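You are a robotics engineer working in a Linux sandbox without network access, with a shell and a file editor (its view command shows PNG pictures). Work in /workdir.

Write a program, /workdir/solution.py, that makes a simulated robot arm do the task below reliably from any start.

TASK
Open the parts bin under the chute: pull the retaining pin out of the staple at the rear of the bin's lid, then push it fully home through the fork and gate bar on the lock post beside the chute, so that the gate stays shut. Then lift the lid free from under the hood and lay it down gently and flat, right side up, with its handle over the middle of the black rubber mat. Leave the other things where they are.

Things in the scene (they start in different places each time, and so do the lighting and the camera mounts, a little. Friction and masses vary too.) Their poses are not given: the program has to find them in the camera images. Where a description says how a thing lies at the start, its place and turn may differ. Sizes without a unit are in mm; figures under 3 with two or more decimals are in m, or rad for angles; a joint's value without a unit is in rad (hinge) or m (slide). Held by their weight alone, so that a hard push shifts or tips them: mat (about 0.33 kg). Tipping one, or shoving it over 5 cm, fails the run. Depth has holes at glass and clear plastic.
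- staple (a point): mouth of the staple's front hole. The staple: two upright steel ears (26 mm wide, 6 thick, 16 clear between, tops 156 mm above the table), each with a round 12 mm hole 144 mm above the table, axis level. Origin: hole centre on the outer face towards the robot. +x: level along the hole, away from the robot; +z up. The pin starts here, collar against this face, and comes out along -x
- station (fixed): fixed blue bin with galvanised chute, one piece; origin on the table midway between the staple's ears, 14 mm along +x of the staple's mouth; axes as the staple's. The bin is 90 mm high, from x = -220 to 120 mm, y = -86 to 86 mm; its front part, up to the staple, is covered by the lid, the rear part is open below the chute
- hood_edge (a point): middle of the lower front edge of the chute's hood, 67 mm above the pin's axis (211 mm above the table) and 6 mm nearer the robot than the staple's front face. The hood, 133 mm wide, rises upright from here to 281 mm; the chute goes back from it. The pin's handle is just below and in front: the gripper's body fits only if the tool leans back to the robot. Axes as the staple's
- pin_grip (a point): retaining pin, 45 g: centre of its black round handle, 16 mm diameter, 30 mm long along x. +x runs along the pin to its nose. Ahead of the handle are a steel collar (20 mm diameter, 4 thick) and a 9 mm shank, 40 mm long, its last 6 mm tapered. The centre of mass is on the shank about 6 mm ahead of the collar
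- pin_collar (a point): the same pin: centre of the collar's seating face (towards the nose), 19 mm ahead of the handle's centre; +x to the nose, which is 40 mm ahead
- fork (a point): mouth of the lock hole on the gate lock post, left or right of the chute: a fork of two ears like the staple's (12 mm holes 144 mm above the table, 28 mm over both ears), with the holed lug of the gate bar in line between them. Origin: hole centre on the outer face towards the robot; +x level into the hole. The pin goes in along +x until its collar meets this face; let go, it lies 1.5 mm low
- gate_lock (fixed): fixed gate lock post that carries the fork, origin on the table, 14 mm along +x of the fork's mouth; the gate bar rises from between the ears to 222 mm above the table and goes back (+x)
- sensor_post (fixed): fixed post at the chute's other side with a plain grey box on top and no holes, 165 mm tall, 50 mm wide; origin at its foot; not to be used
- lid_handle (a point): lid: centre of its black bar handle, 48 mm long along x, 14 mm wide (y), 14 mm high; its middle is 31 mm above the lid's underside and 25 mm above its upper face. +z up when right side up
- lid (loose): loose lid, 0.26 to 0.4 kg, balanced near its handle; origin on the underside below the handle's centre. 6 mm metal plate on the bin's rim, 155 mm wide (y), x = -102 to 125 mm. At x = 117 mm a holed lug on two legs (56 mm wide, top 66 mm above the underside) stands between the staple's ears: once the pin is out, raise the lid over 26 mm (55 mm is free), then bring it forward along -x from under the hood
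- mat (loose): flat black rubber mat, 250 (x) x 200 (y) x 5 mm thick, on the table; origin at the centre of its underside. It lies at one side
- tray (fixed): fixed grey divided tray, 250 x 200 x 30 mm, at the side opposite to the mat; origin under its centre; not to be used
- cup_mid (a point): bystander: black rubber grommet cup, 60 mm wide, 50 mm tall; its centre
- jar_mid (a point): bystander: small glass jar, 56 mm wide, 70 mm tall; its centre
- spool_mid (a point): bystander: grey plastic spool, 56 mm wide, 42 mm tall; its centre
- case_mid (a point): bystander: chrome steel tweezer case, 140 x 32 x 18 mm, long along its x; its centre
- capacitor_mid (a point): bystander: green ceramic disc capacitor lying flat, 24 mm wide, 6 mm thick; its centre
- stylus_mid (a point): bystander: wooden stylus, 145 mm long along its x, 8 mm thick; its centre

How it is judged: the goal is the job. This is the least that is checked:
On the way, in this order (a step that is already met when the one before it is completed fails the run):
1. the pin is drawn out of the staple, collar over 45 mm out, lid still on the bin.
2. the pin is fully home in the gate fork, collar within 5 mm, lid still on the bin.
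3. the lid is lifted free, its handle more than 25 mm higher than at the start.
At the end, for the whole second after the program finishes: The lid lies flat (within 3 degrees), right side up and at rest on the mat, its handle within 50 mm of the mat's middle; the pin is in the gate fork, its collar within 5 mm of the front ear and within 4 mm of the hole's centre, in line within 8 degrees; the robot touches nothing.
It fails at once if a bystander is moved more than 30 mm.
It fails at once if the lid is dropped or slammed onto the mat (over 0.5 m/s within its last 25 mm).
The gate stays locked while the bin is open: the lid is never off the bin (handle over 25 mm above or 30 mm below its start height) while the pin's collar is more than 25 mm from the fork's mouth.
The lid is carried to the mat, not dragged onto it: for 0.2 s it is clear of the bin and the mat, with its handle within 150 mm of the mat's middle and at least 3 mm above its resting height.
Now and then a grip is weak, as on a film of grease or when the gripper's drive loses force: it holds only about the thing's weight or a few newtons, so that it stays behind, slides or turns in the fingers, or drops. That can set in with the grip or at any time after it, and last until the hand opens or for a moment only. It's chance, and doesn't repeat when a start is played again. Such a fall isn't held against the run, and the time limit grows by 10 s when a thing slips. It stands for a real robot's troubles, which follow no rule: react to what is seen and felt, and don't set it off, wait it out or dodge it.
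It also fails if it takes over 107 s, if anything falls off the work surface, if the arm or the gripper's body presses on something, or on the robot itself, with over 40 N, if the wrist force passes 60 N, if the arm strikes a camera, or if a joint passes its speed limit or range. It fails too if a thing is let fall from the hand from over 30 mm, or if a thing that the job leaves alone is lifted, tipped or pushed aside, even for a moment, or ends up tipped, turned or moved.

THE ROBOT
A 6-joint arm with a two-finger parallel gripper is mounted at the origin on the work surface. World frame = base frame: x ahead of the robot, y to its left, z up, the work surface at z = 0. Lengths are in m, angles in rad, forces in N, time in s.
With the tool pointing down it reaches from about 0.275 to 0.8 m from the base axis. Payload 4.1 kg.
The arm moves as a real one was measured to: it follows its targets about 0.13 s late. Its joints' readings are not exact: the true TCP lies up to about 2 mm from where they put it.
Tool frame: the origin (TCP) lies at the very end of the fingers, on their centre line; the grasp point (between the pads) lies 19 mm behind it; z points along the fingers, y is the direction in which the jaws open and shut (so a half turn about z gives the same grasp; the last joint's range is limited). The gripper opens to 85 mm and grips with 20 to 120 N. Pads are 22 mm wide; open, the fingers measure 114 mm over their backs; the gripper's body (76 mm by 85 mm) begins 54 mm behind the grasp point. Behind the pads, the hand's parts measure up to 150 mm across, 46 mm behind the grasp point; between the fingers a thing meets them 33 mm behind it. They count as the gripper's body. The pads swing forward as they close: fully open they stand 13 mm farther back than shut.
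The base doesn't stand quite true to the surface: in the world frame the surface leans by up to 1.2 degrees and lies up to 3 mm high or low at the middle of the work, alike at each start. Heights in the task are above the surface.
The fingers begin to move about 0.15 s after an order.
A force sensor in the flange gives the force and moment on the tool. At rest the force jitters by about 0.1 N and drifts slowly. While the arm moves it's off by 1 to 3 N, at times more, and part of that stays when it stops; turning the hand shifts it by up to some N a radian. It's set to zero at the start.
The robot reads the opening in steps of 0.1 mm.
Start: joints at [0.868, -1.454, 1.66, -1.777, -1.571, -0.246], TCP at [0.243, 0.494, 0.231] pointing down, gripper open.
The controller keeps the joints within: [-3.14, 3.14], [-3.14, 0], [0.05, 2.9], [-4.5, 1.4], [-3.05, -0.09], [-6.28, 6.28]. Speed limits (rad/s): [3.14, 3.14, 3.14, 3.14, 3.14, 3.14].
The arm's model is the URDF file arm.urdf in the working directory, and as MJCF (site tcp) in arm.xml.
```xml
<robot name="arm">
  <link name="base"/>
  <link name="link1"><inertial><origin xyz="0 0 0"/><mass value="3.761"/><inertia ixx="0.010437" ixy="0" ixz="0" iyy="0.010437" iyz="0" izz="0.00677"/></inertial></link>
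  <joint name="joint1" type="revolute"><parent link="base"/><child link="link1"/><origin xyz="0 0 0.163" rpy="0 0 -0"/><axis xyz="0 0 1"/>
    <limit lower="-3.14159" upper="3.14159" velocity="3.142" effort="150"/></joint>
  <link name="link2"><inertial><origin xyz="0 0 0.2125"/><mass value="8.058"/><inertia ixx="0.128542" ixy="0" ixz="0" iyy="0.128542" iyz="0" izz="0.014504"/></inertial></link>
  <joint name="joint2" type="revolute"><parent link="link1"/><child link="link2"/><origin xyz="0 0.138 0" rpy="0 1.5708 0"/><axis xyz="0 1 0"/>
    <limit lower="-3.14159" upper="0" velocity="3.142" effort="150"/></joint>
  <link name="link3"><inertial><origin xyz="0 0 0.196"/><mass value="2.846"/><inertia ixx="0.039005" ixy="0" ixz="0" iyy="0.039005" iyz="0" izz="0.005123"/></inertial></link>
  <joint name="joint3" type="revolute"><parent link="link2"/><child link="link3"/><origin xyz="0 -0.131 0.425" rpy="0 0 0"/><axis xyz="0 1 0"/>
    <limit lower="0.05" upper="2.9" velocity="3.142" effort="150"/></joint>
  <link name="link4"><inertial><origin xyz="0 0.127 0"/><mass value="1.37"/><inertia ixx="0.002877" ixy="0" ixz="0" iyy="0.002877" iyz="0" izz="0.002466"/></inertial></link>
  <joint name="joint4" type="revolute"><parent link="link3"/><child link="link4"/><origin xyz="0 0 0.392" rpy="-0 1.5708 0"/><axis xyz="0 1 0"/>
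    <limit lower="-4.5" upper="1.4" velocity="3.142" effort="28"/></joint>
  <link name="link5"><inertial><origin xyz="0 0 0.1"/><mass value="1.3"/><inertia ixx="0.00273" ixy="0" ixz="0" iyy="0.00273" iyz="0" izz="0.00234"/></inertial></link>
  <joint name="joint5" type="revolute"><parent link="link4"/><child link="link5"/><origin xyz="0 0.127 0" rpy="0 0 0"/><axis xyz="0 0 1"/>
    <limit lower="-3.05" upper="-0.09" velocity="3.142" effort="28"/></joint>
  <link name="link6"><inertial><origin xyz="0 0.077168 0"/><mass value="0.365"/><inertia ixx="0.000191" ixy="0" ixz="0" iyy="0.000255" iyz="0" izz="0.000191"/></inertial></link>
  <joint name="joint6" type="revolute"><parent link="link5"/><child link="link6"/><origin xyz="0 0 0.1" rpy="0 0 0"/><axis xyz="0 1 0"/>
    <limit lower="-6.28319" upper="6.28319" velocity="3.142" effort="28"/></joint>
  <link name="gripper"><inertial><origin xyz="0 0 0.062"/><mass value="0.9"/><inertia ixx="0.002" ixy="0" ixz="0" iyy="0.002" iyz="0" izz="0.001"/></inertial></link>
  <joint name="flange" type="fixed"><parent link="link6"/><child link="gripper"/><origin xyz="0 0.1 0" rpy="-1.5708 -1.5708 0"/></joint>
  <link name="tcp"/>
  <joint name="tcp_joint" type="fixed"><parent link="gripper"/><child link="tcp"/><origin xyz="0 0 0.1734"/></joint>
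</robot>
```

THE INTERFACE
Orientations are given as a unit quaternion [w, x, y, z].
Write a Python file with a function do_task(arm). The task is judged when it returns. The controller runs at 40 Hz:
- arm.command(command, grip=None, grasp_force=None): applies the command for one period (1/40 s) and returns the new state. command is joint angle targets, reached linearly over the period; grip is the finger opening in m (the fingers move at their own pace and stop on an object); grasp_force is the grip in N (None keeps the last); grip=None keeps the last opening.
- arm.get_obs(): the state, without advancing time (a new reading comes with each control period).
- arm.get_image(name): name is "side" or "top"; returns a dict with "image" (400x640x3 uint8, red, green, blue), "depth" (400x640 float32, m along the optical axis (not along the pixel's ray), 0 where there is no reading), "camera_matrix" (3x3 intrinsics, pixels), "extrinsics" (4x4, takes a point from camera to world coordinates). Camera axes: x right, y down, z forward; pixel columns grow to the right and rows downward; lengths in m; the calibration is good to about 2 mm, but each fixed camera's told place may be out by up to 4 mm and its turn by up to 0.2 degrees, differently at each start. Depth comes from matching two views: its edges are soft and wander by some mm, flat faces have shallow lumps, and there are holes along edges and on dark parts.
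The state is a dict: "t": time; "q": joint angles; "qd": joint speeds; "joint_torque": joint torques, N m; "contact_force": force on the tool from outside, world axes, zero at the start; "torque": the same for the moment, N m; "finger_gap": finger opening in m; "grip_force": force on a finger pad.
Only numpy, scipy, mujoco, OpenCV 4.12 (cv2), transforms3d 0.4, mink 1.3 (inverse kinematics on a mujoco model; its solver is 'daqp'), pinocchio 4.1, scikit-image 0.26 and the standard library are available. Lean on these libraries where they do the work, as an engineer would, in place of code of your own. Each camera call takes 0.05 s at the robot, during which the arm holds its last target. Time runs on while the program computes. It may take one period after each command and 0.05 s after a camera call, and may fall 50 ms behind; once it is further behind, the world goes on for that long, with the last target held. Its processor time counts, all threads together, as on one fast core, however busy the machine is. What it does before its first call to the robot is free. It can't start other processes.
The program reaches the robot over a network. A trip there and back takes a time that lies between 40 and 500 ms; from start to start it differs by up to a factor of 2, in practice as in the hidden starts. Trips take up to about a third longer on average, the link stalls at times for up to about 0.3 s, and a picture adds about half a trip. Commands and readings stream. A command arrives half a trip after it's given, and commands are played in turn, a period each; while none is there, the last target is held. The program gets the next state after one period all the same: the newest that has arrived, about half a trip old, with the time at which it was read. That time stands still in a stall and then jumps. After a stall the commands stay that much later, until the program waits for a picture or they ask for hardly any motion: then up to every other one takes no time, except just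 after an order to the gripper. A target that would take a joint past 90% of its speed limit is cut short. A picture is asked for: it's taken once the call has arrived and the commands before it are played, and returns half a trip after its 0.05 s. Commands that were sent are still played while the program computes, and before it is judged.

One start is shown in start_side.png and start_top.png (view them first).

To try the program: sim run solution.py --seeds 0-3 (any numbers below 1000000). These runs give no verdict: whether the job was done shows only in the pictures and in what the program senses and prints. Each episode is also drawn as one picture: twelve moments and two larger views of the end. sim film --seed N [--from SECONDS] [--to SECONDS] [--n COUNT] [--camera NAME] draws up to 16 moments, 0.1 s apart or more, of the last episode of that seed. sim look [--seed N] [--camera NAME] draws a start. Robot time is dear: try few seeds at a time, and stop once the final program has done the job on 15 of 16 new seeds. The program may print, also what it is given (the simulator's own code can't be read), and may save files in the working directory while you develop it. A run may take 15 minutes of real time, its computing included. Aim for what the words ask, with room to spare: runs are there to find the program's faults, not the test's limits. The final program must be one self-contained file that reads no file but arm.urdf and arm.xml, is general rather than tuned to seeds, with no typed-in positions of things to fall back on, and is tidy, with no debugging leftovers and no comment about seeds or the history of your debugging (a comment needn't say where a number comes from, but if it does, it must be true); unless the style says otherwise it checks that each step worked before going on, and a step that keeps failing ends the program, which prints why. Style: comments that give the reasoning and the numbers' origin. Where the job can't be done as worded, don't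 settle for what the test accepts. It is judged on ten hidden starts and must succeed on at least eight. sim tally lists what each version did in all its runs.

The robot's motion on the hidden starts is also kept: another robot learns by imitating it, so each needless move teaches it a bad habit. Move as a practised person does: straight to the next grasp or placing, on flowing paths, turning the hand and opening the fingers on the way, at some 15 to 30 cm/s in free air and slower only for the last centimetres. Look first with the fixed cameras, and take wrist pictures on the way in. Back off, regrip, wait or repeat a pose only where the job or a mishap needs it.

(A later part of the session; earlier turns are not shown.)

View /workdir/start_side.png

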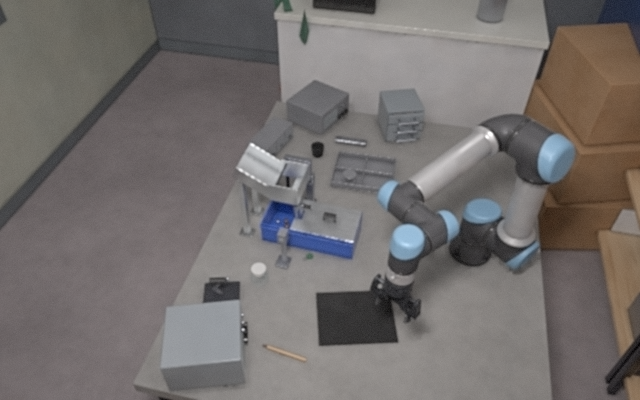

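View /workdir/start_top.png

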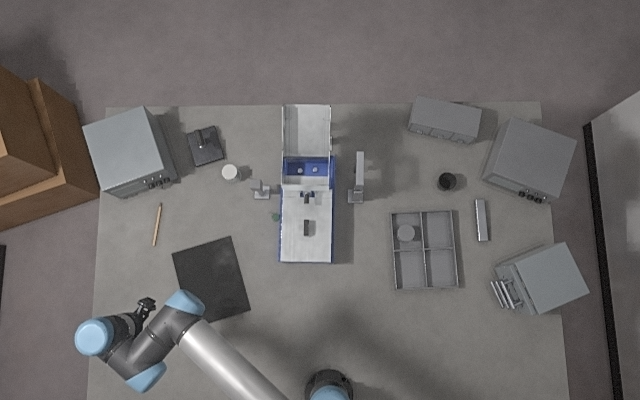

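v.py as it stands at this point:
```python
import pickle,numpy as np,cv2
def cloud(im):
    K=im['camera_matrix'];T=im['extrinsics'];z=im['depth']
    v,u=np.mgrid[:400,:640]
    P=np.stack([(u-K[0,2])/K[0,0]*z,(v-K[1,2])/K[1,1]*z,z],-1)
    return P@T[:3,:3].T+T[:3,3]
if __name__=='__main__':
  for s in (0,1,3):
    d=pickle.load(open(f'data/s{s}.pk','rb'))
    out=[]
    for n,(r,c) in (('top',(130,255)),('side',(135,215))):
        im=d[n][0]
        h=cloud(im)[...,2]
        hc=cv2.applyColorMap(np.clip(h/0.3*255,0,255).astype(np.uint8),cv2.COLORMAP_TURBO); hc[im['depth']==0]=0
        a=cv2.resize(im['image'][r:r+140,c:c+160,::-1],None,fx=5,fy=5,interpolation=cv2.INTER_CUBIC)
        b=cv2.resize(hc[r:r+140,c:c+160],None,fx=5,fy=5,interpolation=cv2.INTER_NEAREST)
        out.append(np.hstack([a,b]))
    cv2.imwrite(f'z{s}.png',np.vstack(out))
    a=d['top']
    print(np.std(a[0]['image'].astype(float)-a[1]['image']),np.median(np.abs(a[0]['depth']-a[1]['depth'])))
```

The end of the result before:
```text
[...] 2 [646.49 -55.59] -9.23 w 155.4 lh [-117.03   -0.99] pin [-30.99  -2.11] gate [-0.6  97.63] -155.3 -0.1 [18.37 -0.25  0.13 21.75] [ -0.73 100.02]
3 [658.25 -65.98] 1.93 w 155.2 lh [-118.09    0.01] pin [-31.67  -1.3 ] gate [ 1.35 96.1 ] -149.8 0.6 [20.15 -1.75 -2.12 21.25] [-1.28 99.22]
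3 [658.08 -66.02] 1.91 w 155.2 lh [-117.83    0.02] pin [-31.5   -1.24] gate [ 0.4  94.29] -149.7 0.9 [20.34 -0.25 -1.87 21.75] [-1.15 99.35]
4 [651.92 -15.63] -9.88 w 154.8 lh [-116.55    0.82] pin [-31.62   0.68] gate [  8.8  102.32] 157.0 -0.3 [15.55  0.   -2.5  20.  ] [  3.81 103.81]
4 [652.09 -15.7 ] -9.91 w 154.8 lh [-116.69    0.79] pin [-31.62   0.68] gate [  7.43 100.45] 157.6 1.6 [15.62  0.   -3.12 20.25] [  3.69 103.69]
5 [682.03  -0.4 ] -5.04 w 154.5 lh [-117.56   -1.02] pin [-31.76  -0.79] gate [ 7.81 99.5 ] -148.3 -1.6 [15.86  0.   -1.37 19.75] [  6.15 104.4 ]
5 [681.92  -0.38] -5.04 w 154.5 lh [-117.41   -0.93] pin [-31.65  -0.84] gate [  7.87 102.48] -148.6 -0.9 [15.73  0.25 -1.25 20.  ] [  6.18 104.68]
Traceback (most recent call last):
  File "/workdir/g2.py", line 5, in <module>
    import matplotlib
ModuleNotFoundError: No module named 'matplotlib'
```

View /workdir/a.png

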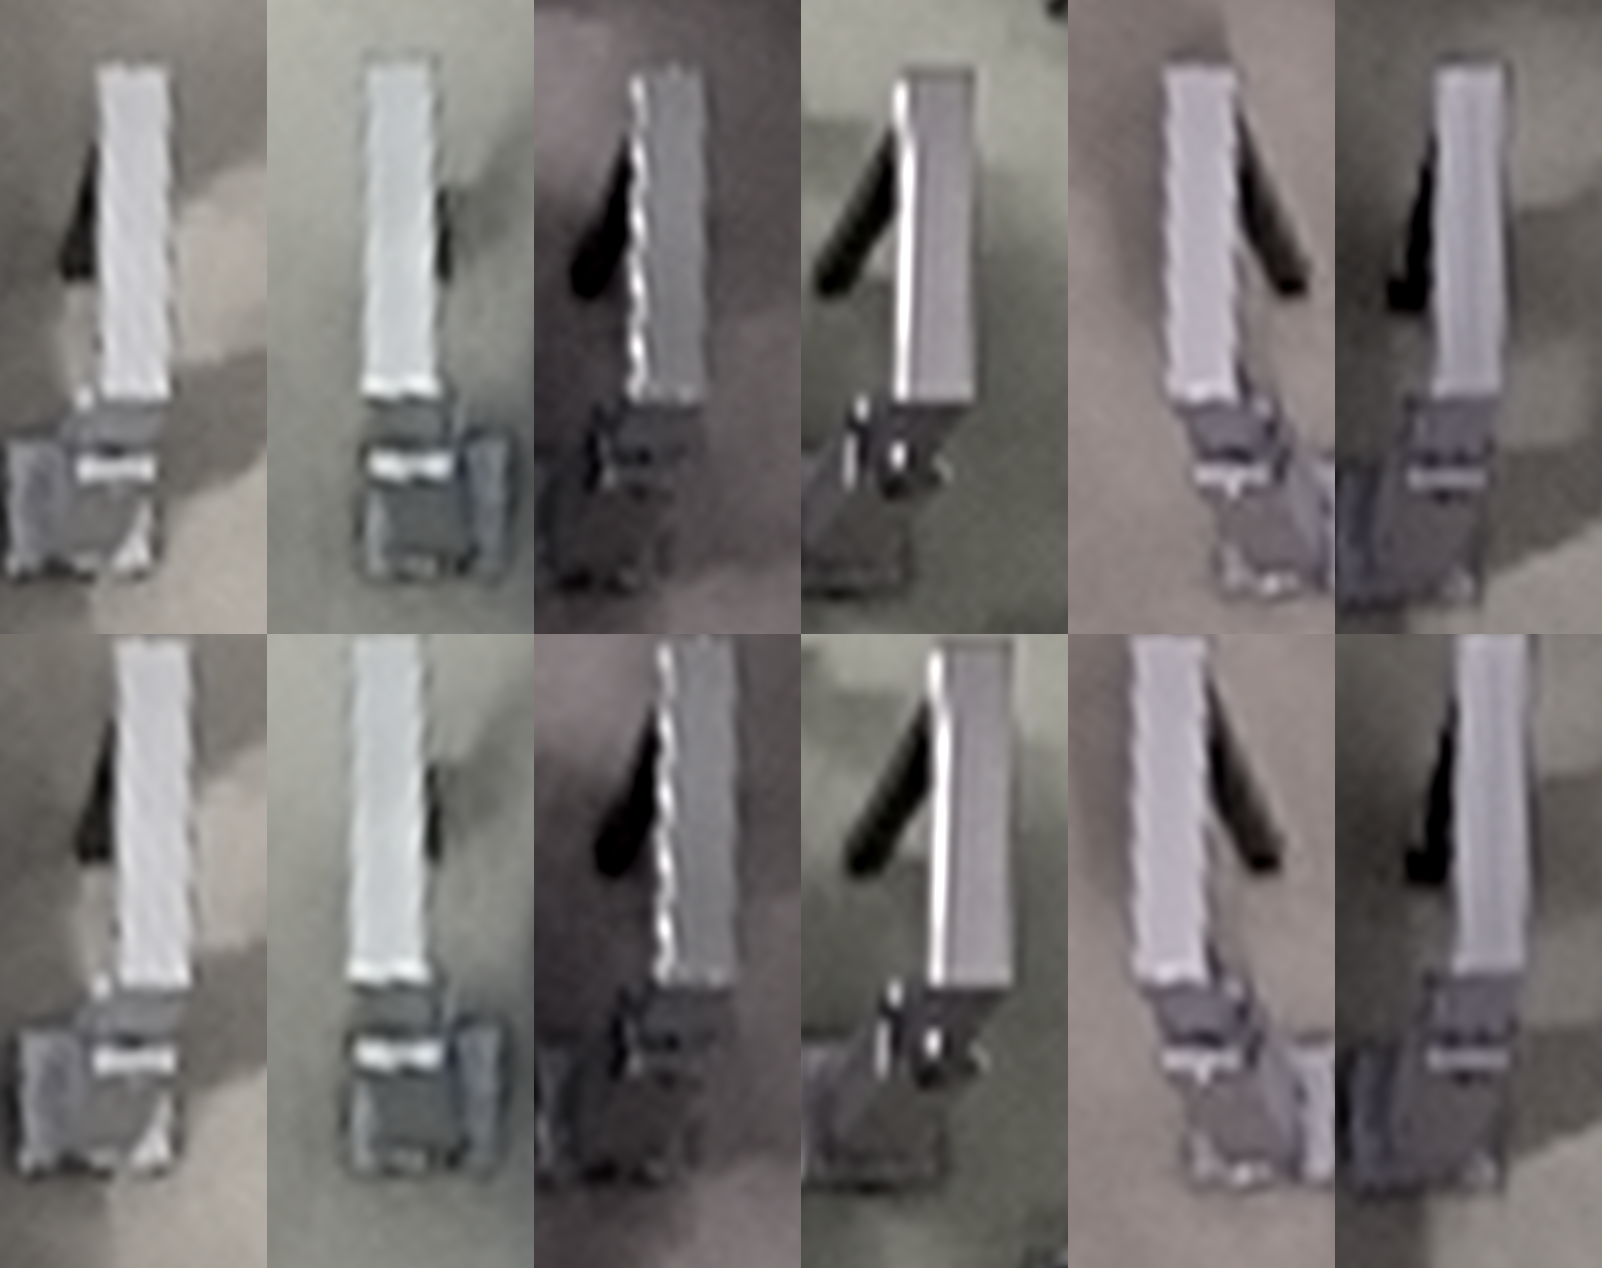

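```bash
cd /workdir; cat > base.py <<'E'
import os
import cv2
import mujoco
import numpy as np
from scipy import ndimage
from scipy.spatial.transform import Rotation

MM = 1e-3
DT = 1 / 40

class Failure(Exception):
    pass

def heading(yaw):
    c, s = np.cos(yaw), np.sin(yaw)
    return np.array([[c, -s, 0], [s, c, 0], [0, 0, 1]])

class Spot:
    def __init__(self, xy, yaw):
        self.origin = np.array([xy[0], xy[1], 0.0]); self.yaw = yaw; self.axes = heading(yaw)
    def at(self, x, y, z):
        return self.origin + np.stack(np.broadcast_arrays(x, y, z), -1) @ self.axes.T
    def local(self, p):
        return (p - self.origin) @ self.axes
    def moved(self, x, y, turn=0.0):
        return Spot(self.at(x, y, 0), self.yaw + turn)

class View:
    def __init__(self, picture, to_table=np.eye(4)):
        self.rgb = picture["image"].astype(np.float32)
        self.K = picture["camera_matrix"]
        self.depth = picture["depth"]
        self.T = to_table @ picture["extrinsics"]
        v, u = np.mgrid[:self.depth.shape[0], :self.depth.shape[1]]
        rays = np.dstack([(u - self.K[0, 2]) / self.K[0, 0], (v - self.K[1, 2]) / self.K[1, 1], np.ones(u.shape)])
        self.rays = (rays @ self.T[:3, :3].T).astype(np.float32)
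        self.points = self.T[:3, 3].astype(np.float32) + self.rays * np.where(self.depth > 0, self.depth, np.nan)[..., None]
    def pixels(self, p):
        c = (p - self.T[:3, 3]) @ self.T[:3, :3]
        return c[..., :2] / c[..., 2:] * np.diag(self.K)[:2] + self.K[:2, 2]
    def patch(self, spot, xs, ys, z):
        uv = self.pixels(spot.at(xs[:, None], ys[None, :], z)).astype(np.float32)
        return cv2.remap(self.rgb, uv, None, cv2.INTER_CUBIC)
    def on_level(self, mask, z):
        r = self.rays[mask]
        return self.T[:3, 3] + r * ((z - self.T[2, 3]) / r[:, 2:])

MIDDLE = np.array([0.55, 0.0, 0.0])
def table_plane(picture):
    p = View(picture).points[::2, ::2].reshape(-1, 3)
    p = p[(abs(p[:, 2]) < 0.03) & (np.hypot(p[:, 0], p[:, 1]) < 0.9) & (p[:, 0] > 0.1)]
    A = np.c_[p[:, :2] - MIDDLE[:2], np.ones(len(p))]
    keep = np.ones(len(p), bool)
    for band in (12, 8, 6, 6, 6):
        plane = np.linalg.lstsq(A[keep], p[keep, 2], rcond=None)[0]
        keep = abs(A @ plane - p[:, 2]) < band * MM
    return plane

def table_frame(plane):
    T = np.eye(4)
    T[:3, :3] = Rotation.from_rotvec([plane[1], -plane[0], 0]).as_matrix()
    T[:3, 3] = MIDDLE + [0, 0, plane[2]] - T[:3, :3] @ MIDDLE
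    return T

def largest(mask):
    labels, n = ndimage.label(mask)
    return labels == 1 + np.argmax(np.bincount(labels.ravel(), minlength=2)[1:])

def rectangle(points):
    centre, (a, b), angle = cv2.minAreaRect(points[:, :2].astype(np.float32))
    yaw = np.radians(angle + (90 if b > a else 0))
    return Spot(centre, (yaw + np.pi / 2) % np.pi - np.pi / 2), max(a, b), min(a, b)

STEP = 0.25 * MM
def span(a, b, step=STEP):
    return np.arange(a, b + step / 2, step)

def lid_on_bin(top):
    p = top.points
    level = (abs(p[..., 2] - 0.096) < 0.012) & (np.hypot(p[..., 0], p[..., 1]) < 0.8) & (top.rgb[..., 2] < 1.3 * top.rgb[..., 0])
    solid = ndimage.binary_opening(ndimage.binary_fill_holes(ndimage.binary_closing(level)), iterations=5)
    lid, length, width = rectangle(p[largest(solid) & level])
    lid = lid.moved(0.102 - length / 2, 0)
    for _ in range(3):
        xs = span(-0.08, 0.08, 0.004)
        mid = (lid_side(top, lid, xs, 1) + lid_side(top, lid, xs, -1)) / 2
        turn, y = np.polyfit(xs, mid, 1)
        lid = lid.moved(lid_front(top, lid), y, turn)
    return lid

def lid_side(view, lid, xs, side, reach=0.012):
    ys = span(-reach, reach)
    red = view.patch(lid, xs, side * (0.0775 + ys), 0.096)[..., 0]
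    return side * ys[ndimage.gaussian_filter(red, (1, 4), order=(0, 1)).argmin(1)]

def lid_front(view, lid):
    xs = span(-0.018, 0.018)
    red = view.patch(lid, xs - 0.102, span(-0.06, 0.06, 0.003), 0.096)[..., 0].mean(1)
    return xs[ndimage.gaussian_filter1d(red, 4, order=1).argmax()]

def find_gate(top, station):
    p = station.local(top.points[abs(top.points[..., 2] - 0.222) < 0.012])
    p = p[(abs(abs(p[:, 1]) - 0.17) < 0.07) & (abs(p[:, 0] - 0.05) < 0.1)]
    bar = station.moved(np.percentile(p[:, 0], [2, 98]).mean(), np.median(p[:, 1]))
    def centre(profile, offsets, size):
        edge = np.linalg.norm(ndimage.gaussian_filter1d(profile, 3, axis=0, order=1), axis=-1).mean(1)
        n = round(size / STEP)
        return offsets[np.argmax(np.sqrt(edge[:-n]) + np.sqrt(edge[n:]))] + size / 2
    ys = span(-0.017, 0.017)
    bar = bar.moved(0, centre(top.patch(bar, span(-0.04, 0.04, 0.002), ys, 0.222).swapaxes(0, 1), ys, 0.020))
    xs = span(-0.057, 0.057)
    return bar.moved(centre(top.patch(bar, xs, span(-0.006, 0.006, 0.002), 0.222), xs, 0.100) - 0.060, 0)

def find_mat(top):
    p = top.points
    grey = cv2.blur(top.rgb.mean(2), (3, 3))
    near = np.hypot(p[..., 0], p[..., 1]) < 0.9
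    low = abs(p[..., 2]) < 0.015
    table = np.median(grey[low & near])
    best = None
    for share in (0.35, 0.45, 0.55, 0.65):
        dark = ndimage.binary_opening((grey < share * table) & ~(abs(p[..., 2]) > 0.02), iterations=3)
        pts = top.on_level(largest(dark), 0.005)
        if len(pts) < 100: continue
        mat, length, width = rectangle(pts)
        err = abs(length - 0.25) + abs(width - 0.2)
        if best is None or err < best[0]: best = err, mat, share, length, width
    return best

class Hand:
    def __init__(self, arm, table):
        self.arm = arm; self.table = table
        self.model = MODEL; self.data = mujoco.MjData(MODEL)
        self.obs = arm.get_obs()
        self.q = np.array(self.obs["q"])
        p, R = self.fk(self.q)
        yaw = np.arctan2(R[1, 0], R[0, 0])
        self.flip = np.diag([1., -1, -1])
        if abs(yaw) > np.pi / 2:
            self.flip = np.diag([-1., 1, -1]); yaw -= np.sign(yaw) * np.pi
        self.pose = np.r_[p, yaw, 0.0]
        self.log = []
    def fk(self, q):
        self.data.qpos[:] = q
        mujoco.mj_kinematics(self.model, self.data)
        R = self.table[:3, :3].T
        return R @ (self.data.site_xpos[0] - self.table[:3, 3]), R @ self.data.site_xmat[0].reshape(3, 3)
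    def ik(self, pose, q):
        goal = Rotation.from_euler("ZY", [pose[3], -pose[4]]).as_matrix() @ self.flip
        J = np.zeros((6, 6)); W = self.table[:3, :3]
        for _ in range(3):
            p, R = self.fk(q)
            mujoco.mj_comPos(self.model, self.data)
            mujoco.mj_jacSite(self.model, self.data, J[:3], J[3:], 0)
            q = q + np.linalg.solve(J, np.r_[W @ (pose[:3] - p), W @ Rotation.from_matrix(goal @ R.T).as_rotvec()])
        return q
    def step(self, pose, grip=None, force=None):
        self.pose = np.array(pose)
        self.q = self.ik(self.pose, self.q)
        self.obs = self.arm.command(self.q, grip, force)
        self.tcp = self.fk(self.obs["q"])[0]
        self.log.append(np.r_[self.obs['t'], self.pose, self.tcp, self.obs['contact_force'] @ self.table[:3,:3], self.obs['torque'], self.obs['finger_gap'], self.obs['grip_force']])
    def hold(self, t, **k):
        for _ in range(round(t / DT)): self.step(self.pose, **k)
    def move(self, *legs, blend=0.4, **k):
        times, poses = [0.0], [self.pose]
        for pose, speed in legs:
            d = pose - poses[-1]
            times.append(times[-1] + max(np.linalg.norm(d[:3]) / speed, np.linalg.norm(d[3:]) / 1.0, 1e-3)); poses.append(pose)
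        n = round(blend / DT)
        t = np.arange(-n + 1, np.ceil(times[-1] / DT) + n + 1) * DT
        w = np.hanning(n + 2)[1:-1]
        path = np.stack([np.convolve(np.interp(t, times, c), w / w.sum(), "valid") for c in np.transpose(poses)], 1)
        for pose in path: self.step(pose, **k)

MODEL = mujoco.MjModel.from_xml_path("arm.xml")
E
cat > t.py <<'E'
from base import *
import pickle,time
np.set_printoptions(precision=1,suppress=True,linewidth=200)
for s in range(6):
  d=pickle.load(open(f'data/s{s}.pk','rb'))
  for i in range(2):
    t0=time.time()
    pt,ps=table_plane(d['top'][i]),table_plane(d['side'][i])
    top=View(d['top'][i],np.linalg.inv(table_frame(pt)));side=View(d['side'][i],np.linalg.inv(table_frame(ps)))
    lid=lid_on_bin(top);st=lid.moved(.117,0);g=find_gate(top,st);m=find_mat(top)
    print(s,lid.origin*1e3,round(np.degrees(lid.yaw),2),'side',round(lid_front(side,lid)*1e3,1),round(np.median(lid_side(side,lid,span(-.08,.04,.004),1,0.018))*1e3,1),'dplane',(ps-pt)*1e3,'fork',st.local(g.origin)*1e3,'mat',st.local(m[1].origin)*1e3,round(np.degrees(m[1].yaw)),np.array(m[2:])*1e3,round(time.time()-t0,2))
class A:
    def get_obs(s): return {'q':[0.868, -1.454, 1.66, -1.777, -1.571, -0.246]}
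h=Hand(A(),np.eye(4));print(h.pose*1000,h.flip)
E
python3 t.py
```

```text
0 [515.   -4.8   0. ] -11.22 side -7.7 1.3 dplane [-2.5  0.  -4.5] fork [ -21.3 -152.3    0. ] mat [-210.5 -407.5    0. ] -22 [550.  248.1 200.4] 0.07
0 [515.1  -4.8   0. ] -11.2 side -8.0 1.0 dplane [-1.4 -0.6 -4.8] fork [ -21.7 -152.4    0. ] mat [-211. -407.    0.] -22 [550.  248.4 199.9] 0.07
1 [518.  -26.5   0. ] 10.27 side 0.0 -1.2 dplane [-2.  -5.1  0.3] fork [-10.5 154.7   0. ] mat [-115.5  414.7    0. ] 10 [650.  248.7 201.3] 0.06
1 [517.8 -26.5   0. ] 10.27 side 1.3 -1.2 dplane [-1.  -5.5  0.7] fork [-10.4 154.8   0. ] mat [-115.3  414.9    0. ] 10 [650.  248.7 200.9] 0.06
2 [531.  -36.8   0. ] -9.22 side 2.5 12.0 dplane [ 2.1  1.3 -4.6] fork [ -10.6 -154.7    0. ] mat [-208.7 -300.8    0. ] -7 [650.  249.7 199.6] 0.06
2 [531.1 -36.8   0. ] -9.2 side 2.0 11.8 dplane [ 1.6  0.4 -4.7] fork [ -10.8 -154.8    0. ] mat [-208.7 -300.8    0. ] -7 [650.  249.7 199.8] 0.06
3 [541.1 -69.9   0. ] 1.97 side -1.2 8.0 dplane [-0.1 -2.6  4.2] fork [ -10.7 -151.1    0. ] mat [-147.9  382.4    0. ] -14 [650.  246.8 197.5] 0.06
3 [541.1 -69.9   0. ] 1.97 side -1.2 8.0 dplane [-0.5 -2.9  3.8] fork [ -10.9 -151.1    0. ] mat [-147.8  382.4    0. ] -14 [650.  246.7 197.4] 0.06
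4 [536.8   4.4   0. ] -9.91 side 2.3 9.3 dplane [ 3.9 -0.4  0.8] fork [ -6.  154.6   0. ] mat [-191.7  311.1    0. ] 5 [550.  252.3 200.1] 0.06
4 [536.8   4.4   0. ] -9.88 side 2.3 9.3 dplane [ 1.1 -0.2  0.8] fork [ -6.1 154.5   0. ] mat [-191.7  311.2    0. ] 5 [550.  252.7 200.2] 0.06
5 [565.4   9.9   0. ] -5.01 side 1.3 10.3 dplane [0.7 0.6 1.2] fork [  -4.8 -150.     0. ] mat [-191.  -326.9    0. ] 4 [650.  247.2 198.6] 0.06
5 [565.3   9.9   0. ] -5.01 side 1.3 10.5 dplane [1.4 1.1 1.1] fork [  -4.8 -149.9    0. ] mat [-190.8 -327.2    0. ] 4 [650.  247.6 198.4] 0.06
[ 242.5  493.5  231.5 1114.     0. ] [[ 1.  0.  0.]
 [ 0. -1.  0.]
 [ 0.  0. -1.]]
```

```bash
cd /workdir; cat > exp1.txt <<'E'

import pickle
def do_task(arm):
    a, b = arm.get_image('top'), arm.get_image('side')
    key='%08d'%(abs(a['extrinsics'][0,3])*1e8)
    pt, ps = table_plane(a), table_plane(b)
    top=View(a,np.linalg.inv(table_frame(pt)));side=View(b,np.linalg.inv(table_frame(ps)))
    lid=lid_on_bin(top);st=lid.moved(.117,0);fork=find_gate(top,st)
    sh=np.array([lid_front(side,lid),np.median(lid_side(side,lid,span(-.08,.04,.004),1,0.018))-0.006])/2
    print(key,sh)
    st=st.moved(*sh);fork=fork.moved(*sh)
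    h=Hand(arm,table_frame((pt+ps)/2))
    L=np.radians(38)
    P=lambda s,x,y,z:np.r_[s.at(x,y,z),s.yaw,L]
    g=P(st,-0.034,0,0.1425-0.008)
    ax=np.r_[st.axes@[np.sin(L),0,-np.cos(L)],0,0]
    pics=[a,b];marks=[]
    h.move((g-ax*0.11,0.3),(g-ax*0.03,0.2),(g,0.06),grip=0.045)
    pics+=[arm.get_image('top'),arm.get_image('side')]
    h.hold(0.3);marks.append(len(h.log))
    h.hold(1.5,grip=0.0,force=20)
    def F(): return np.array(h.log[-1][9:12])@st.axes
    for i in range(3):
        f=F()-np.array(h.log[marks[0]-1][9:12])@st.axes
        h.move((h.pose+np.r_[st.axes@[0,np.clip(f[1]*0.0001,-.002,.002),0],0,0],0.02),blend=.1);h.hold(0.5)
    c=h.pose.copy();marks.append(len(h.log))
    for d in ([0,.003,0],[0,-.003,0],[0,0,0],[0.002,0,0],[0,0,0]):
        h.move((c+np.r_[st.axes@d,0,0],0.004),blend=.1);h.hold(0.4)
    marks.append(len(h.log))
    h.move((c+np.r_[st.axes@[-.052,0,0],0,0],0.05));h.hold(.3)
    pics+=[arm.get_image('top'),arm.get_image('side')]
    d=np.r_[fork.origin-st.at(-.014,0,0)+[0,0,.0015],0,0]
    h.move((h.pose+d,0.15));h.hold(.3)
    pics+=[arm.get_image('top'),arm.get_image('side')]
    marks.append(len(h.log));f0=F()
    for i in range(220):
        h.step(h.pose+np.r_[st.axes@[.011*DT,0,0],0,0])
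        if np.linalg.norm(F()-f0)>10:break
    h.hold(.7);h.hold(.7,grip=.04)
    h.move((h.pose-ax*.06,.1))
    pics+=[arm.get_image('top'),arm.get_image('side')]
    pickle.dump(dict(log=np.array(h.log),pics=pics,marks=marks,st=(st.origin,st.yaw),fork=fork.origin,table=h.table),open(f'data/e{key}.pk','wb'))
E
cat base.py exp1.txt > exp1.py; sim run exp1.py --seeds 0,2
cat > l.py <<'E'
import pickle,sys,numpy as np
from base import *
d=pickle.load(open(sys.argv[1],'rb'));L=d['log'];st=Spot(*d['st']);print(d['marks'],st.local(d['fork']))
for i in range(int(sys.argv[2]),min(len(L),int(sys.argv[4]) if len(sys.argv)>4 else 99999),int(sys.argv[3])):
    r=L[i];print(i,'%.2f'%r[0],' '.join('%7.1f'%v for v in np.r_[st.local(r[1:4])*1e3,st.local(r[6:9])*1e3,r[9:12]@st.axes,r[15]*1e3,r[16]]),np.round(r[12:15]@st.axes,2))
E
python3 l.py data/e34582601.pk 90 6
```

```text
seed 0: ran (26.56 s)
  peaks (forces smoothed over 0.04 s; joint_speed as a share of its limit): {'wrist_N': 48.53, 'joint_speed': 0.23}
  printed:
    34582601 [-0.003875 -0.0025  ]
seed 2: ran (29.66 s)
  peaks (forces smoothed over 0.04 s; joint_speed as a share of its limit): {'wrist_N': 46.05, 'joint_speed': 0.24}
  printed:
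    34068816 [0.001   0.00275]
seed 0 drawn, picture: /workdir/pics/film_8_0.png
seed 2 drawn, picture: /workdir/pics/film_8_2.png
2 run
[142, 280, 550, 691] [-0.02131368 -0.15230826  0.        ]
90 2.91   -84.1     0.1   198.5  -143.3    48.8   223.1     4.3    -3.4     2.2    45.0     0.0 [-0.16  0.74 -0.11]
96 3.05   -65.8     0.0   175.2  -116.5    19.7   219.9     3.9    -4.8     4.1    45.0     0.0 [-0.15  0.74 -0.17]
102 3.21   -52.1     0.0   157.7   -91.8     3.1   205.8     3.3    -4.6     3.2    45.0     0.0 [-0.09  0.77 -0.17]
108 3.36   -45.3     0.0   149.0   -72.7     0.3   184.1     3.6    -4.6     2.5    45.0     0.0 [-0.04  0.83 -0.14]
114 3.50   -39.8     0.0   141.9   -57.8    -0.0   165.0     4.4    -2.8     1.9    45.0     0.0 [-0.01  0.84 -0.11]
120 3.65   -35.3     0.0   136.2   -48.4    -0.0   152.8     3.3    -3.5     2.4    45.0     0.0 [-0.03  0.84 -0.1 ]
126 3.80   -34.0     0.0   134.5   -42.3     0.0   145.1     3.8    -3.7     3.3    45.0     0.0 [-0.03  0.84 -0.12]
132 4.70   -34.0     0.0   134.5   -34.0    -0.0   134.5     3.4    -3.0     3.0    45.0     0.0 [-0.03  0.84 -0.12]
138 4.84   -34.0     0.0   134.5   -34.0     0.0   134.5     3.6    -2.9     3.2    45.0     0.0 [-0.02  0.83 -0.12]
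144 4.98   -34.0     0.0   134.5   -34.0    -0.0   134.5     3.6    -3.0     2.7    45.0     0.0 [-0.02  0.82 -0.13]
150 5.15   -34.0     0.0   134.5   -34.0    -0.0   134.5     3.4    -3.2     2.9    45.0     0.0 [-0.02  0.82 -0.12]
156 5.29   -34.0     0.0   134.5   -34.0     0.0   134.5     3.5    -3.3     3.2    45.0     0.0 [-0.01  0.83 -0.12]
162 5.43   -34.0     0.0   134.5   -34.0    -0.0   134.5     3.6    -3.0     2.7    25.5     0.0 [-0.02  0.83 -0.1 ]
168 5.58   -34.0     0.0   134.5   -34.0     0.1   134.6     3.5    -2.8     3.4    14.9    23.6 [ 0.09  0.77 -0.03]
174 5.74   -34.0     0.0   134.5   -34.0     0.1   134.5     3.9    -2.4     3.3    14.9    22.9 [0.14 0.79 0.04]
180 5.90   -34.0     0.0   134.5   -34.0     0.1   134.6     3.8    -2.4     3.0    15.4    12.3 [0.17 0.74 0.06]
186 6.05   -34.0     0.0   134.5   -34.0     0.1   134.5     3.8    -2.7     3.1    15.4    12.2 [0.19 0.77 0.06]
192 6.19   -34.0     0.0   134.5   -34.0     0.1   134.5     3.8    -2.5     2.6    15.4    12.2 [0.15 0.76 0.05]
198 6.35   -34.0     0.0   134.5   -34.0     0.1   134.5     3.9    -2.3     3.2    15.4    12.2 [0.17 0.76 0.03]
204 6.48   -34.0     0.0   134.5   -34.0     0.1   134.5     3.8    -2.4     2.9    15.4    12.2 [0.16 0.78 0.06]
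210 6.63   -34.0     0.1   134.5   -34.0     0.1   134.5     3.7    -2.3     3.1    15.4    12.2 [0.17 0.76 0.06]
216 6.80   -34.0     0.1   134.5   -34.0     0.1   134.5     3.7    -2.6     3.3    15.4    12.2 [ 0.12  0.8  -0.01]
222 6.94   -34.0     0.1   134.5   -34.0     0.2   134.5     3.6    -2.7     2.8    15.4    12.2 [ 0.11  0.84 -0.  ]
228 7.10   -34.0     0.1   134.5   -34.0     0.2   134.5     3.6    -2.5     2.9    15.4    12.2 [ 0.1   0.82 -0.03]
234 7.25   -34.0     0.2   134.5   -34.0     0.1   134.5     3.5    -2.8     2.7    15.4    12.2 [ 0.09  0.82 -0.01]
240 7.39   -34.0     0.2   134.5   -34.0     0.2   134.5     3.6    -2.8     3.0    15.4    12.2 [ 0.09  0.82 -0.02]
246 7.55   -34.0     0.2   134.5   -34.0     0.2   134.5     3.6    -2.9     3.0    15.4    12.2 [ 0.06  0.84 -0.05]
252 7.70   -34.0     0.2   134.5   -34.0     0.2   134.5     3.6    -3.0     2.9    15.4    12.2 [ 0.06  0.83 -0.06]
258 7.85   -34.0     0.2   134.5   -34.0     0.2   134.5     3.6    -3.0     2.6    15.4    12.2 [ 0.08  0.85 -0.03]
264 7.99   -34.0     0.2   134.5   -34.0     0.2   134.5     3.8    -3.0     2.6    15.4    12.2 [ 0.08  0.84 -0.03]
270 8.15   -34.0     0.2   134.5   -34.0     0.2   134.5     3.7    -2.6     2.9    15.4    12.2 [ 0.06  0.85 -0.05]
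276 8.30   -34.0     0.2   134.5   -34.0     0.2   134.5     4.0    -2.8     2.5    15.4    12.2 [ 0.05  0.85 -0.06]
282 8.45   -34.0     0.2   134.5   -34.0     0.2   134.5     3.8    -2.6     3.0    15.4    12.2 [ 0.06  0.85 -0.05]
288 8.59   -34.0     0.8   134.5   -34.0     0.2   134.5     3.7    -2.8     2.8    15.4    12.2 [ 0.08  0.84 -0.06]
294 8.75   -34.0     1.4   134.5   -34.0     0.3   134.5     3.7    -3.0     2.5    15.4    12.2 [ 0.05  0.84 -0.08]
300 8.90   -34.0     2.0   134.5   -34.0     0.7   134.5     3.5    -3.3     2.5    15.4    12.2 [-0.01  0.88 -0.09]
306 9.03   -34.0     2.6   134.5   -34.0     1.1   134.4     3.7    -3.7     2.9    15.4    12.2 [-0.03  0.88 -0.13]
312 9.19   -34.0     3.2   134.5   -34.0     1.8   134.5     3.5    -4.1     2.7    15.4    12.2 [-0.05  0.88 -0.15]
318 9.35   -34.0     3.2   134.5   -34.0     2.3   134.5     4.0    -4.3     3.1    15.4    12.2 [-0.17  0.79 -0.26]
324 9.45   -34.0     3.2   134.5   -34.0     2.7   134.5     3.7    -4.5     3.0    15.4    12.2 [-0.22  0.81 -0.3 ]
330 9.65   -34.0     3.2   134.5   -34.0     3.0   134.5     3.4    -5.8     3.3    15.4    12.3 [-0.39  0.83 -0.45]
336 9.79   -34.0     2.9   134.5   -34.0     3.0   134.6     3.2    -5.4     3.0    15.4    12.3 [-0.39  0.85 -0.48]
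342 9.94   -34.0     2.3   134.5   -34.0     3.0   134.5     3.6    -5.4     2.9    15.4    12.2 [-0.4   0.84 -0.47]
348 10.10   -34.0     1.7   134.5   -34.0     2.8   134.5     3.8    -4.7     3.1    15.4    12.1 [-0.19  0.77 -0.28]
354 10.25   -34.0     1.1   134.5   -34.0     2.4   134.5     3.4    -3.9     2.9    15.4    12.1 [-0.03  0.86 -0.16]
360 10.39   -34.0     0.5   134.5   -34.0     1.9   134.5     3.9    -3.4     2.1    15.4    12.1 [-0.02  0.88 -0.13]
366 10.55   -34.0    -0.1   134.5   -34.0     1.3   134.5     4.0    -3.2     2.6    15.4    12.1 [-0.02  0.87 -0.11]
372 10.69   -34.0    -0.7   134.5   -34.0     0.8   134.5     3.9    -2.9     3.1    15.4    12.1 [ 0.06  0.84 -0.04]
378 10.84   -34.0    -1.3   134.5   -34.0     0.2   134.5     3.9    -2.4     3.1    15.4    12.1 [0.16 0.8  0.04]
384 10.99   -34.0    -1.9   134.5   -34.0    -0.2   134.5     3.4    -0.8     2.9    15.4    12.2 [0.42 0.8  0.28]
390 11.15   -34.0    -2.5   134.5   -34.0    -0.7   134.5     3.0     0.4     2.7    15.4    12.6 [0.71 0.91 0.56]
396 11.29   -34.0    -2.8   134.5   -34.1    -1.1   134.5     2.9     1.5     2.6    15.4    12.2 [0.99 0.92 0.8 ]
402 11.44   -34.0    -2.8   134.5   -34.1    -1.5   134.5     2.9     2.7     2.5    15.5    12.2 [1.23 0.98 1.02]
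408 11.59   -34.0    -2.8   134.5   -34.1    -1.9   134.4     2.6     3.7     3.1    15.6    12.2 [1.35 1.03 1.16]
414 11.75   -34.0    -2.8   134.5   -34.1    -2.0   134.4     2.9     3.5     2.9    15.6    12.2 [1.37 1.01 1.18]
420 11.90   -34.0    -2.4   134.5   -34.1    -2.0   134.4     2.9     3.7     2.6    15.6    12.2 [1.37 1.02 1.16]
426 12.03   -34.0    -1.8   134.5   -34.1    -2.0   134.4     2.8     3.6     2.8    15.6    12.2 [1.38 1.03 1.18]
432 12.20   -34.0    -1.2   134.5   -34.1    -1.8   134.4     3.1     2.5     2.9    15.6    11.6 [1.12 0.99 0.94]
438 12.35   -34.0    -0.6   134.5   -34.1    -1.4   134.5     3.4     1.2     2.6    15.6     9.7 [0.85 0.92 0.7 ]
444 12.49   -34.0     0.0   134.5   -34.1    -0.9   134.5     3.4     0.6     3.0    15.4    11.5 [0.7  0.91 0.56]
450 12.62   -34.0     0.2   134.5   -34.1    -0.5   134.5     3.7    -1.2     2.7    15.4    11.9 [0.39 0.88 0.25]
456 12.79   -34.0     0.2   134.5   -34.0    -0.1   134.5     3.9    -2.5     2.5    15.4    11.9 [ 0.07  0.86 -0.04]
462 12.95   -34.0     0.2   134.5   -34.0     0.2   134.5     3.6    -3.1     2.3    15.4    11.9 [ 0.03  0.88 -0.1 ]
468 13.10   -33.9     0.2   134.5   -34.0     0.2   134.5     4.0    -3.1     2.2    15.4    11.9 [ 0.03  0.87 -0.07]
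474 13.25   -33.3     0.2   134.5   -34.0     0.2   134.5     3.9    -3.2     2.7    15.4    11.9 [ 0.03  0.88 -0.08]
480 13.40   -32.7     0.2   134.5   -34.0     0.2   134.5     3.7    -3.1     2.5    15.4    11.9 [ 0.04  0.89 -0.08]
486 13.55   -32.1     0.2   134.5   -33.5     0.2   134.4     2.5    -2.9     2.8    15.4    12.1 [ 0.02  1.05 -0.07]
492 13.70   -32.0     0.2   134.5   -33.0     0.2   134.5     2.7    -3.1     2.8    15.4    12.3 [ 0.04  1.03 -0.07]
498 13.85   -32.0     0.2   134.5   -32.4     0.2   134.5     2.5    -3.0     3.0    15.4    12.6 [ 0.05  1.05 -0.06]
504 14.00   -32.0     0.2   134.5   -32.1     0.2   134.4     2.4    -2.8     3.1    15.4    12.7 [ 0.05  1.05 -0.04]
510 14.14   -32.1     0.2   134.5   -32.1     0.2   134.4     2.5    -2.9     2.6    15.4    12.7 [ 0.03  1.05 -0.05]
516 14.30   -32.6     0.2   134.5   -32.0     0.3   134.5     2.4    -2.7     3.1    15.4    12.7 [ 0.05  1.05 -0.04]
522 14.44   -33.2     0.2   134.5   -32.1     0.2   134.5     3.7    -2.7     2.6    15.4    12.6 [ 0.1   0.86 -0.01]
528 14.58   -33.8     0.2   134.5   -32.5     0.2   134.5     3.8    -2.6     2.2    15.4    12.6 [ 0.07  0.86 -0.03]
534 14.75   -34.0     0.2   134.5   -33.1     0.2   134.5     3.6    -3.3     2.4    15.4    12.6 [ 0.04  0.87 -0.06]
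540 14.88   -34.0     0.2   134.5   -33.6     0.2   134.5     3.7    -3.3     2.2    15.4    12.6 [ 0.04  0.85 -0.07]
546 15.04   -34.0     0.2   134.5   -34.0     0.2   134.5     3.7    -3.1     2.2    15.4    12.6 [ 0.04  0.87 -0.07]
552 15.19   -34.0     0.2   134.5   -34.0     0.2   134.5     4.0    -2.8     2.4    15.4    12.6 [ 0.04  0.87 -0.05]
558 15.34   -35.9     0.2   134.5   -34.0     0.2   134.5     3.7    -3.1     2.4    15.4    12.2 [ 0.05  0.85 -0.06]
564 15.50   -42.1     0.2   134.5   -34.0     0.2   134.5     4.3    -3.4     2.3    15.4    12.2 [ 0.05  0.87 -0.04]
570 15.63   -49.6     0.2   134.5   -35.1     0.2   134.5     4.9    -3.0     2.3    15.4    12.2 [ 0.06  0.83 -0.05]
576 15.79   -57.1     0.2   134.5   -40.1     0.2   134.5     4.9    -2.6     2.1    15.4    12.2 [ 0.03  0.84 -0.06]
582 15.95   -64.6     0.2   134.5   -47.7     0.2   134.5     4.3    -2.6     2.3    15.4    12.2 [ 0.02  0.86 -0.07]
588 16.10   -72.1     0.2   134.5   -55.1     0.2   134.5     4.9    -2.9     2.6    15.4    12.2 [ 0.04  0.87 -0.09]
594 16.25   -79.6     0.2   134.5   -62.6     0.2   134.4     4.6    -3.6     2.5    15.4    12.2 [ 0.02  0.86 -0.08]
600 16.40   -84.9     0.2   134.5   -70.1     0.2   134.4     3.5    -4.1     2.4    15.4    12.2 [-0.02  0.88 -0.13]
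606 16.52   -86.0     0.2   134.5   -76.3     0.2   134.5     4.1    -3.0     2.5    14.9    23.1 [-0.04  0.91 -0.14]
612 16.70   -86.0     0.2   134.5   -82.7     0.2   134.5     3.7    -3.2     2.1    14.9    23.1 [-0.02  0.93 -0.13]
618 16.85   -86.0     0.2   134.5   -85.4     0.2   134.5     4.1    -3.2     2.4    14.9    23.1 [-0.03  0.92 -0.15]
624 17.75   -86.0    -0.1   134.5   -86.0     0.2   134.4     4.4    -3.5     2.1    14.9    23.1 [-0.03  0.9  -0.13]
630 17.90   -86.4    -7.8   134.6   -86.0     0.2   134.4     4.3    -3.5     2.4    14.9    23.1 [-0.03  0.9  -0.14]
636 18.05   -87.3   -27.9   134.8   -86.0    -0.1   134.4     4.5    -3.2     2.4    14.9    23.1 [ 0.01  0.89 -0.11]
642 18.20   -88.4   -50.4   135.0   -86.3    -5.1   134.5     3.5    -3.2     1.4    14.9    23.1 [ 0.07  0.94 -0.06]
648 18.35   -89.5   -72.9   135.2   -87.0   -21.4   134.6     4.1    -2.7     2.8    14.9    23.1 [ 0.02  0.92 -0.1 ]
654 18.49   -90.6   -95.3   135.4   -88.0   -41.9   134.8     3.7    -2.9     2.3    14.9    23.1 [-0.   0.9 -0.1]
660 18.66   -91.7  -117.8   135.7   -89.1   -66.4   135.1     4.2    -2.8     1.4    14.9    23.1 [-0.01  0.92 -0.12]
666 18.81   -92.7  -139.4   135.9   -90.2   -88.1   135.3     4.3    -1.4     2.8    14.9    23.1 [-0.01  0.92 -0.11]
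672 18.96   -93.3  -151.0   136.0   -91.2  -110.5   135.5     4.0    -2.5     2.4    14.9    23.1 [-0.02  0.9  -0.12]
678 19.11   -93.3  -152.1   136.0   -92.3  -132.4   135.7     3.4    -3.8     2.4    14.9    23.1 [-0.05  0.9  -0.13]
684 19.24   -93.3  -152.1   136.0   -93.0  -146.4   135.9     2.7    -3.6     2.5    14.9    23.1 [-0.09  0.93 -0.19]
690 19.41   -93.3  -152.1   136.0   -93.3  -151.7   135.9     3.5    -3.3     2.1    14.9    23.1 [-0.05  0.9  -0.13]
696 20.30   -91.7  -152.1   136.0   -93.3  -152.1   136.0     3.8    -3.0     2.5    14.9    23.1 [-0.01  0.92 -0.12]
702 20.44   -90.0  -152.1   136.0   -93.3  -152.1   135.9     3.9    -2.6     2.3    14.9    23.1 [ 0.    0.92 -0.11]
708 20.60   -88.4  -152.1   136.0   -92.3  -152.1   135.9     4.2    -3.0     2.3    14.9    23.1 [ 0.01  0.91 -0.12]
714 20.74   -86.7  -152.1   136.0   -90.8  -152.1   135.9     3.3    -3.2     1.9    14.9    23.1 [ 0.01  0.92 -0.12]
720 20.88   -85.1  -152.1   136.0   -89.2  -152.1   136.0     3.4    -3.5     2.4    14.9    23.1 [-0.02  0.93 -0.12]
726 21.05   -83.4  -152.1   136.0   -87.4  -152.1   135.9     3.2    -3.4     2.4    14.9    23.1 [-0.02  0.92 -0.11]
732 21.20   -81.8  -152.1   136.0   -85.7  -152.1   136.0     3.3    -3.2     2.7    14.9    23.1 [-0.02  0.93 -0.11]
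738 21.35   -80.1  -152.1   136.0   -84.1  -152.1   136.0     3.3    -3.5     2.5    14.9    23.1 [-0.02  0.91 -0.12]
744 21.50   -78.5  -152.1   136.0   -82.4  -152.1   135.9     3.2    -3.1     2.0    14.9    23.1 [-0.01  0.92 -0.1 ]
750 21.64   -76.8  -152.1   136.0   -80.9  -152.1   135.9     3.3    -2.9     1.8    14.9    23.1 [-0.01  0.94 -0.11]
756 21.79   -75.2  -152.1   136.0   -79.4  -152.1   135.8    -6.6    -2.4     4.3    14.9    23.8 [ 0.04  2.67 -0.09]
762 21.95   -75.2  -152.1   136.0   -78.6  -152.2   134.7   -37.9    -2.3    11.3    14.9    26.1 [ 0.17  7.9  -0.09]
768 22.10   -75.2  -152.1   136.0   -77.2  -152.2   134.5   -39.9    -2.8    12.7    14.9    27.0 [ 0.14  8.18 -0.13]
774 22.15   -75.2  -152.1   136.0   -76.9  -152.2   134.5   -42.7    -2.0    11.7    14.9    27.4 [ 0.18  8.74 -0.14]
780 22.39   -75.2  -152.1   136.0   -76.6  -152.2   134.4   -40.2    -2.5    11.5    14.9    27.4 [ 0.18  8.35 -0.1 ]
786 22.54   -75.2  -152.1   136.0   -76.6  -152.1   134.4   -40.0    -2.5    11.5    14.9    27.4 [ 0.19  8.35 -0.09]
792 22.70   -75.2  -152.1   136.0   -76.6  -152.2   134.4   -40.4    -2.0    11.4    14.9    27.4 [ 0.2   8.35 -0.1 ]
798 22.85   -75.2  -152.1   136.0   -76.6  -152.2   134.4   -40.2    -2.0    11.5    14.9    27.4 [ 0.2   8.36 -0.09]
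804 23.00   -75.2  -152.1   136.0   -75.2  -152.1   136.0     3.6    -3.7     2.7    33.2     0.0 [-0.03  0.82 -0.14]
810 23.12   -75.2  -152.1   136.0   -75.2  -152.1   136.0     3.5    -3.8     3.0    40.0     0.0 [-0.01  0.83 -0.12]
816 23.30   -75.3  -152.1   136.1   -75.2  -152.1   136.0     3.7    -3.6     2.7    40.0     0.0 [-0.03  0.83 -0.13]
822 23.44   -78.5  -152.1   140.2   -75.2  -152.1   136.0     3.4    -3.4     2.5    40.0     0.0 [-0.03  0.85 -0.12]
828 23.59   -86.7  -152.1   150.8   -75.3  -152.2   136.1     4.3    -3.7     2.7    40.0     0.0 [-0.02  0.82 -0.13]
834 23.73   -95.9  -152.1   162.6   -77.2  -152.1   138.4     4.1    -3.8     2.2    40.0     0.0 [-0.03  0.82 -0.15]
840 23.90  -105.1  -152.1   174.3   -84.6  -152.1   147.9     4.5    -2.9     2.0    40.0     0.0 [-0.01  0.84 -0.12]
846 24.04  -111.1  -152.1   182.0   -92.4  -152.2   158.2     3.6    -3.0     1.9    40.0     0.0 [-0.03  0.81 -0.12]
852 24.06  -112.1  -152.1   183.3   -93.2  -152.2   159.2     3.8    -3.3     1.3    40.0     0.0 [-0.03  0.83 -0.14]
```

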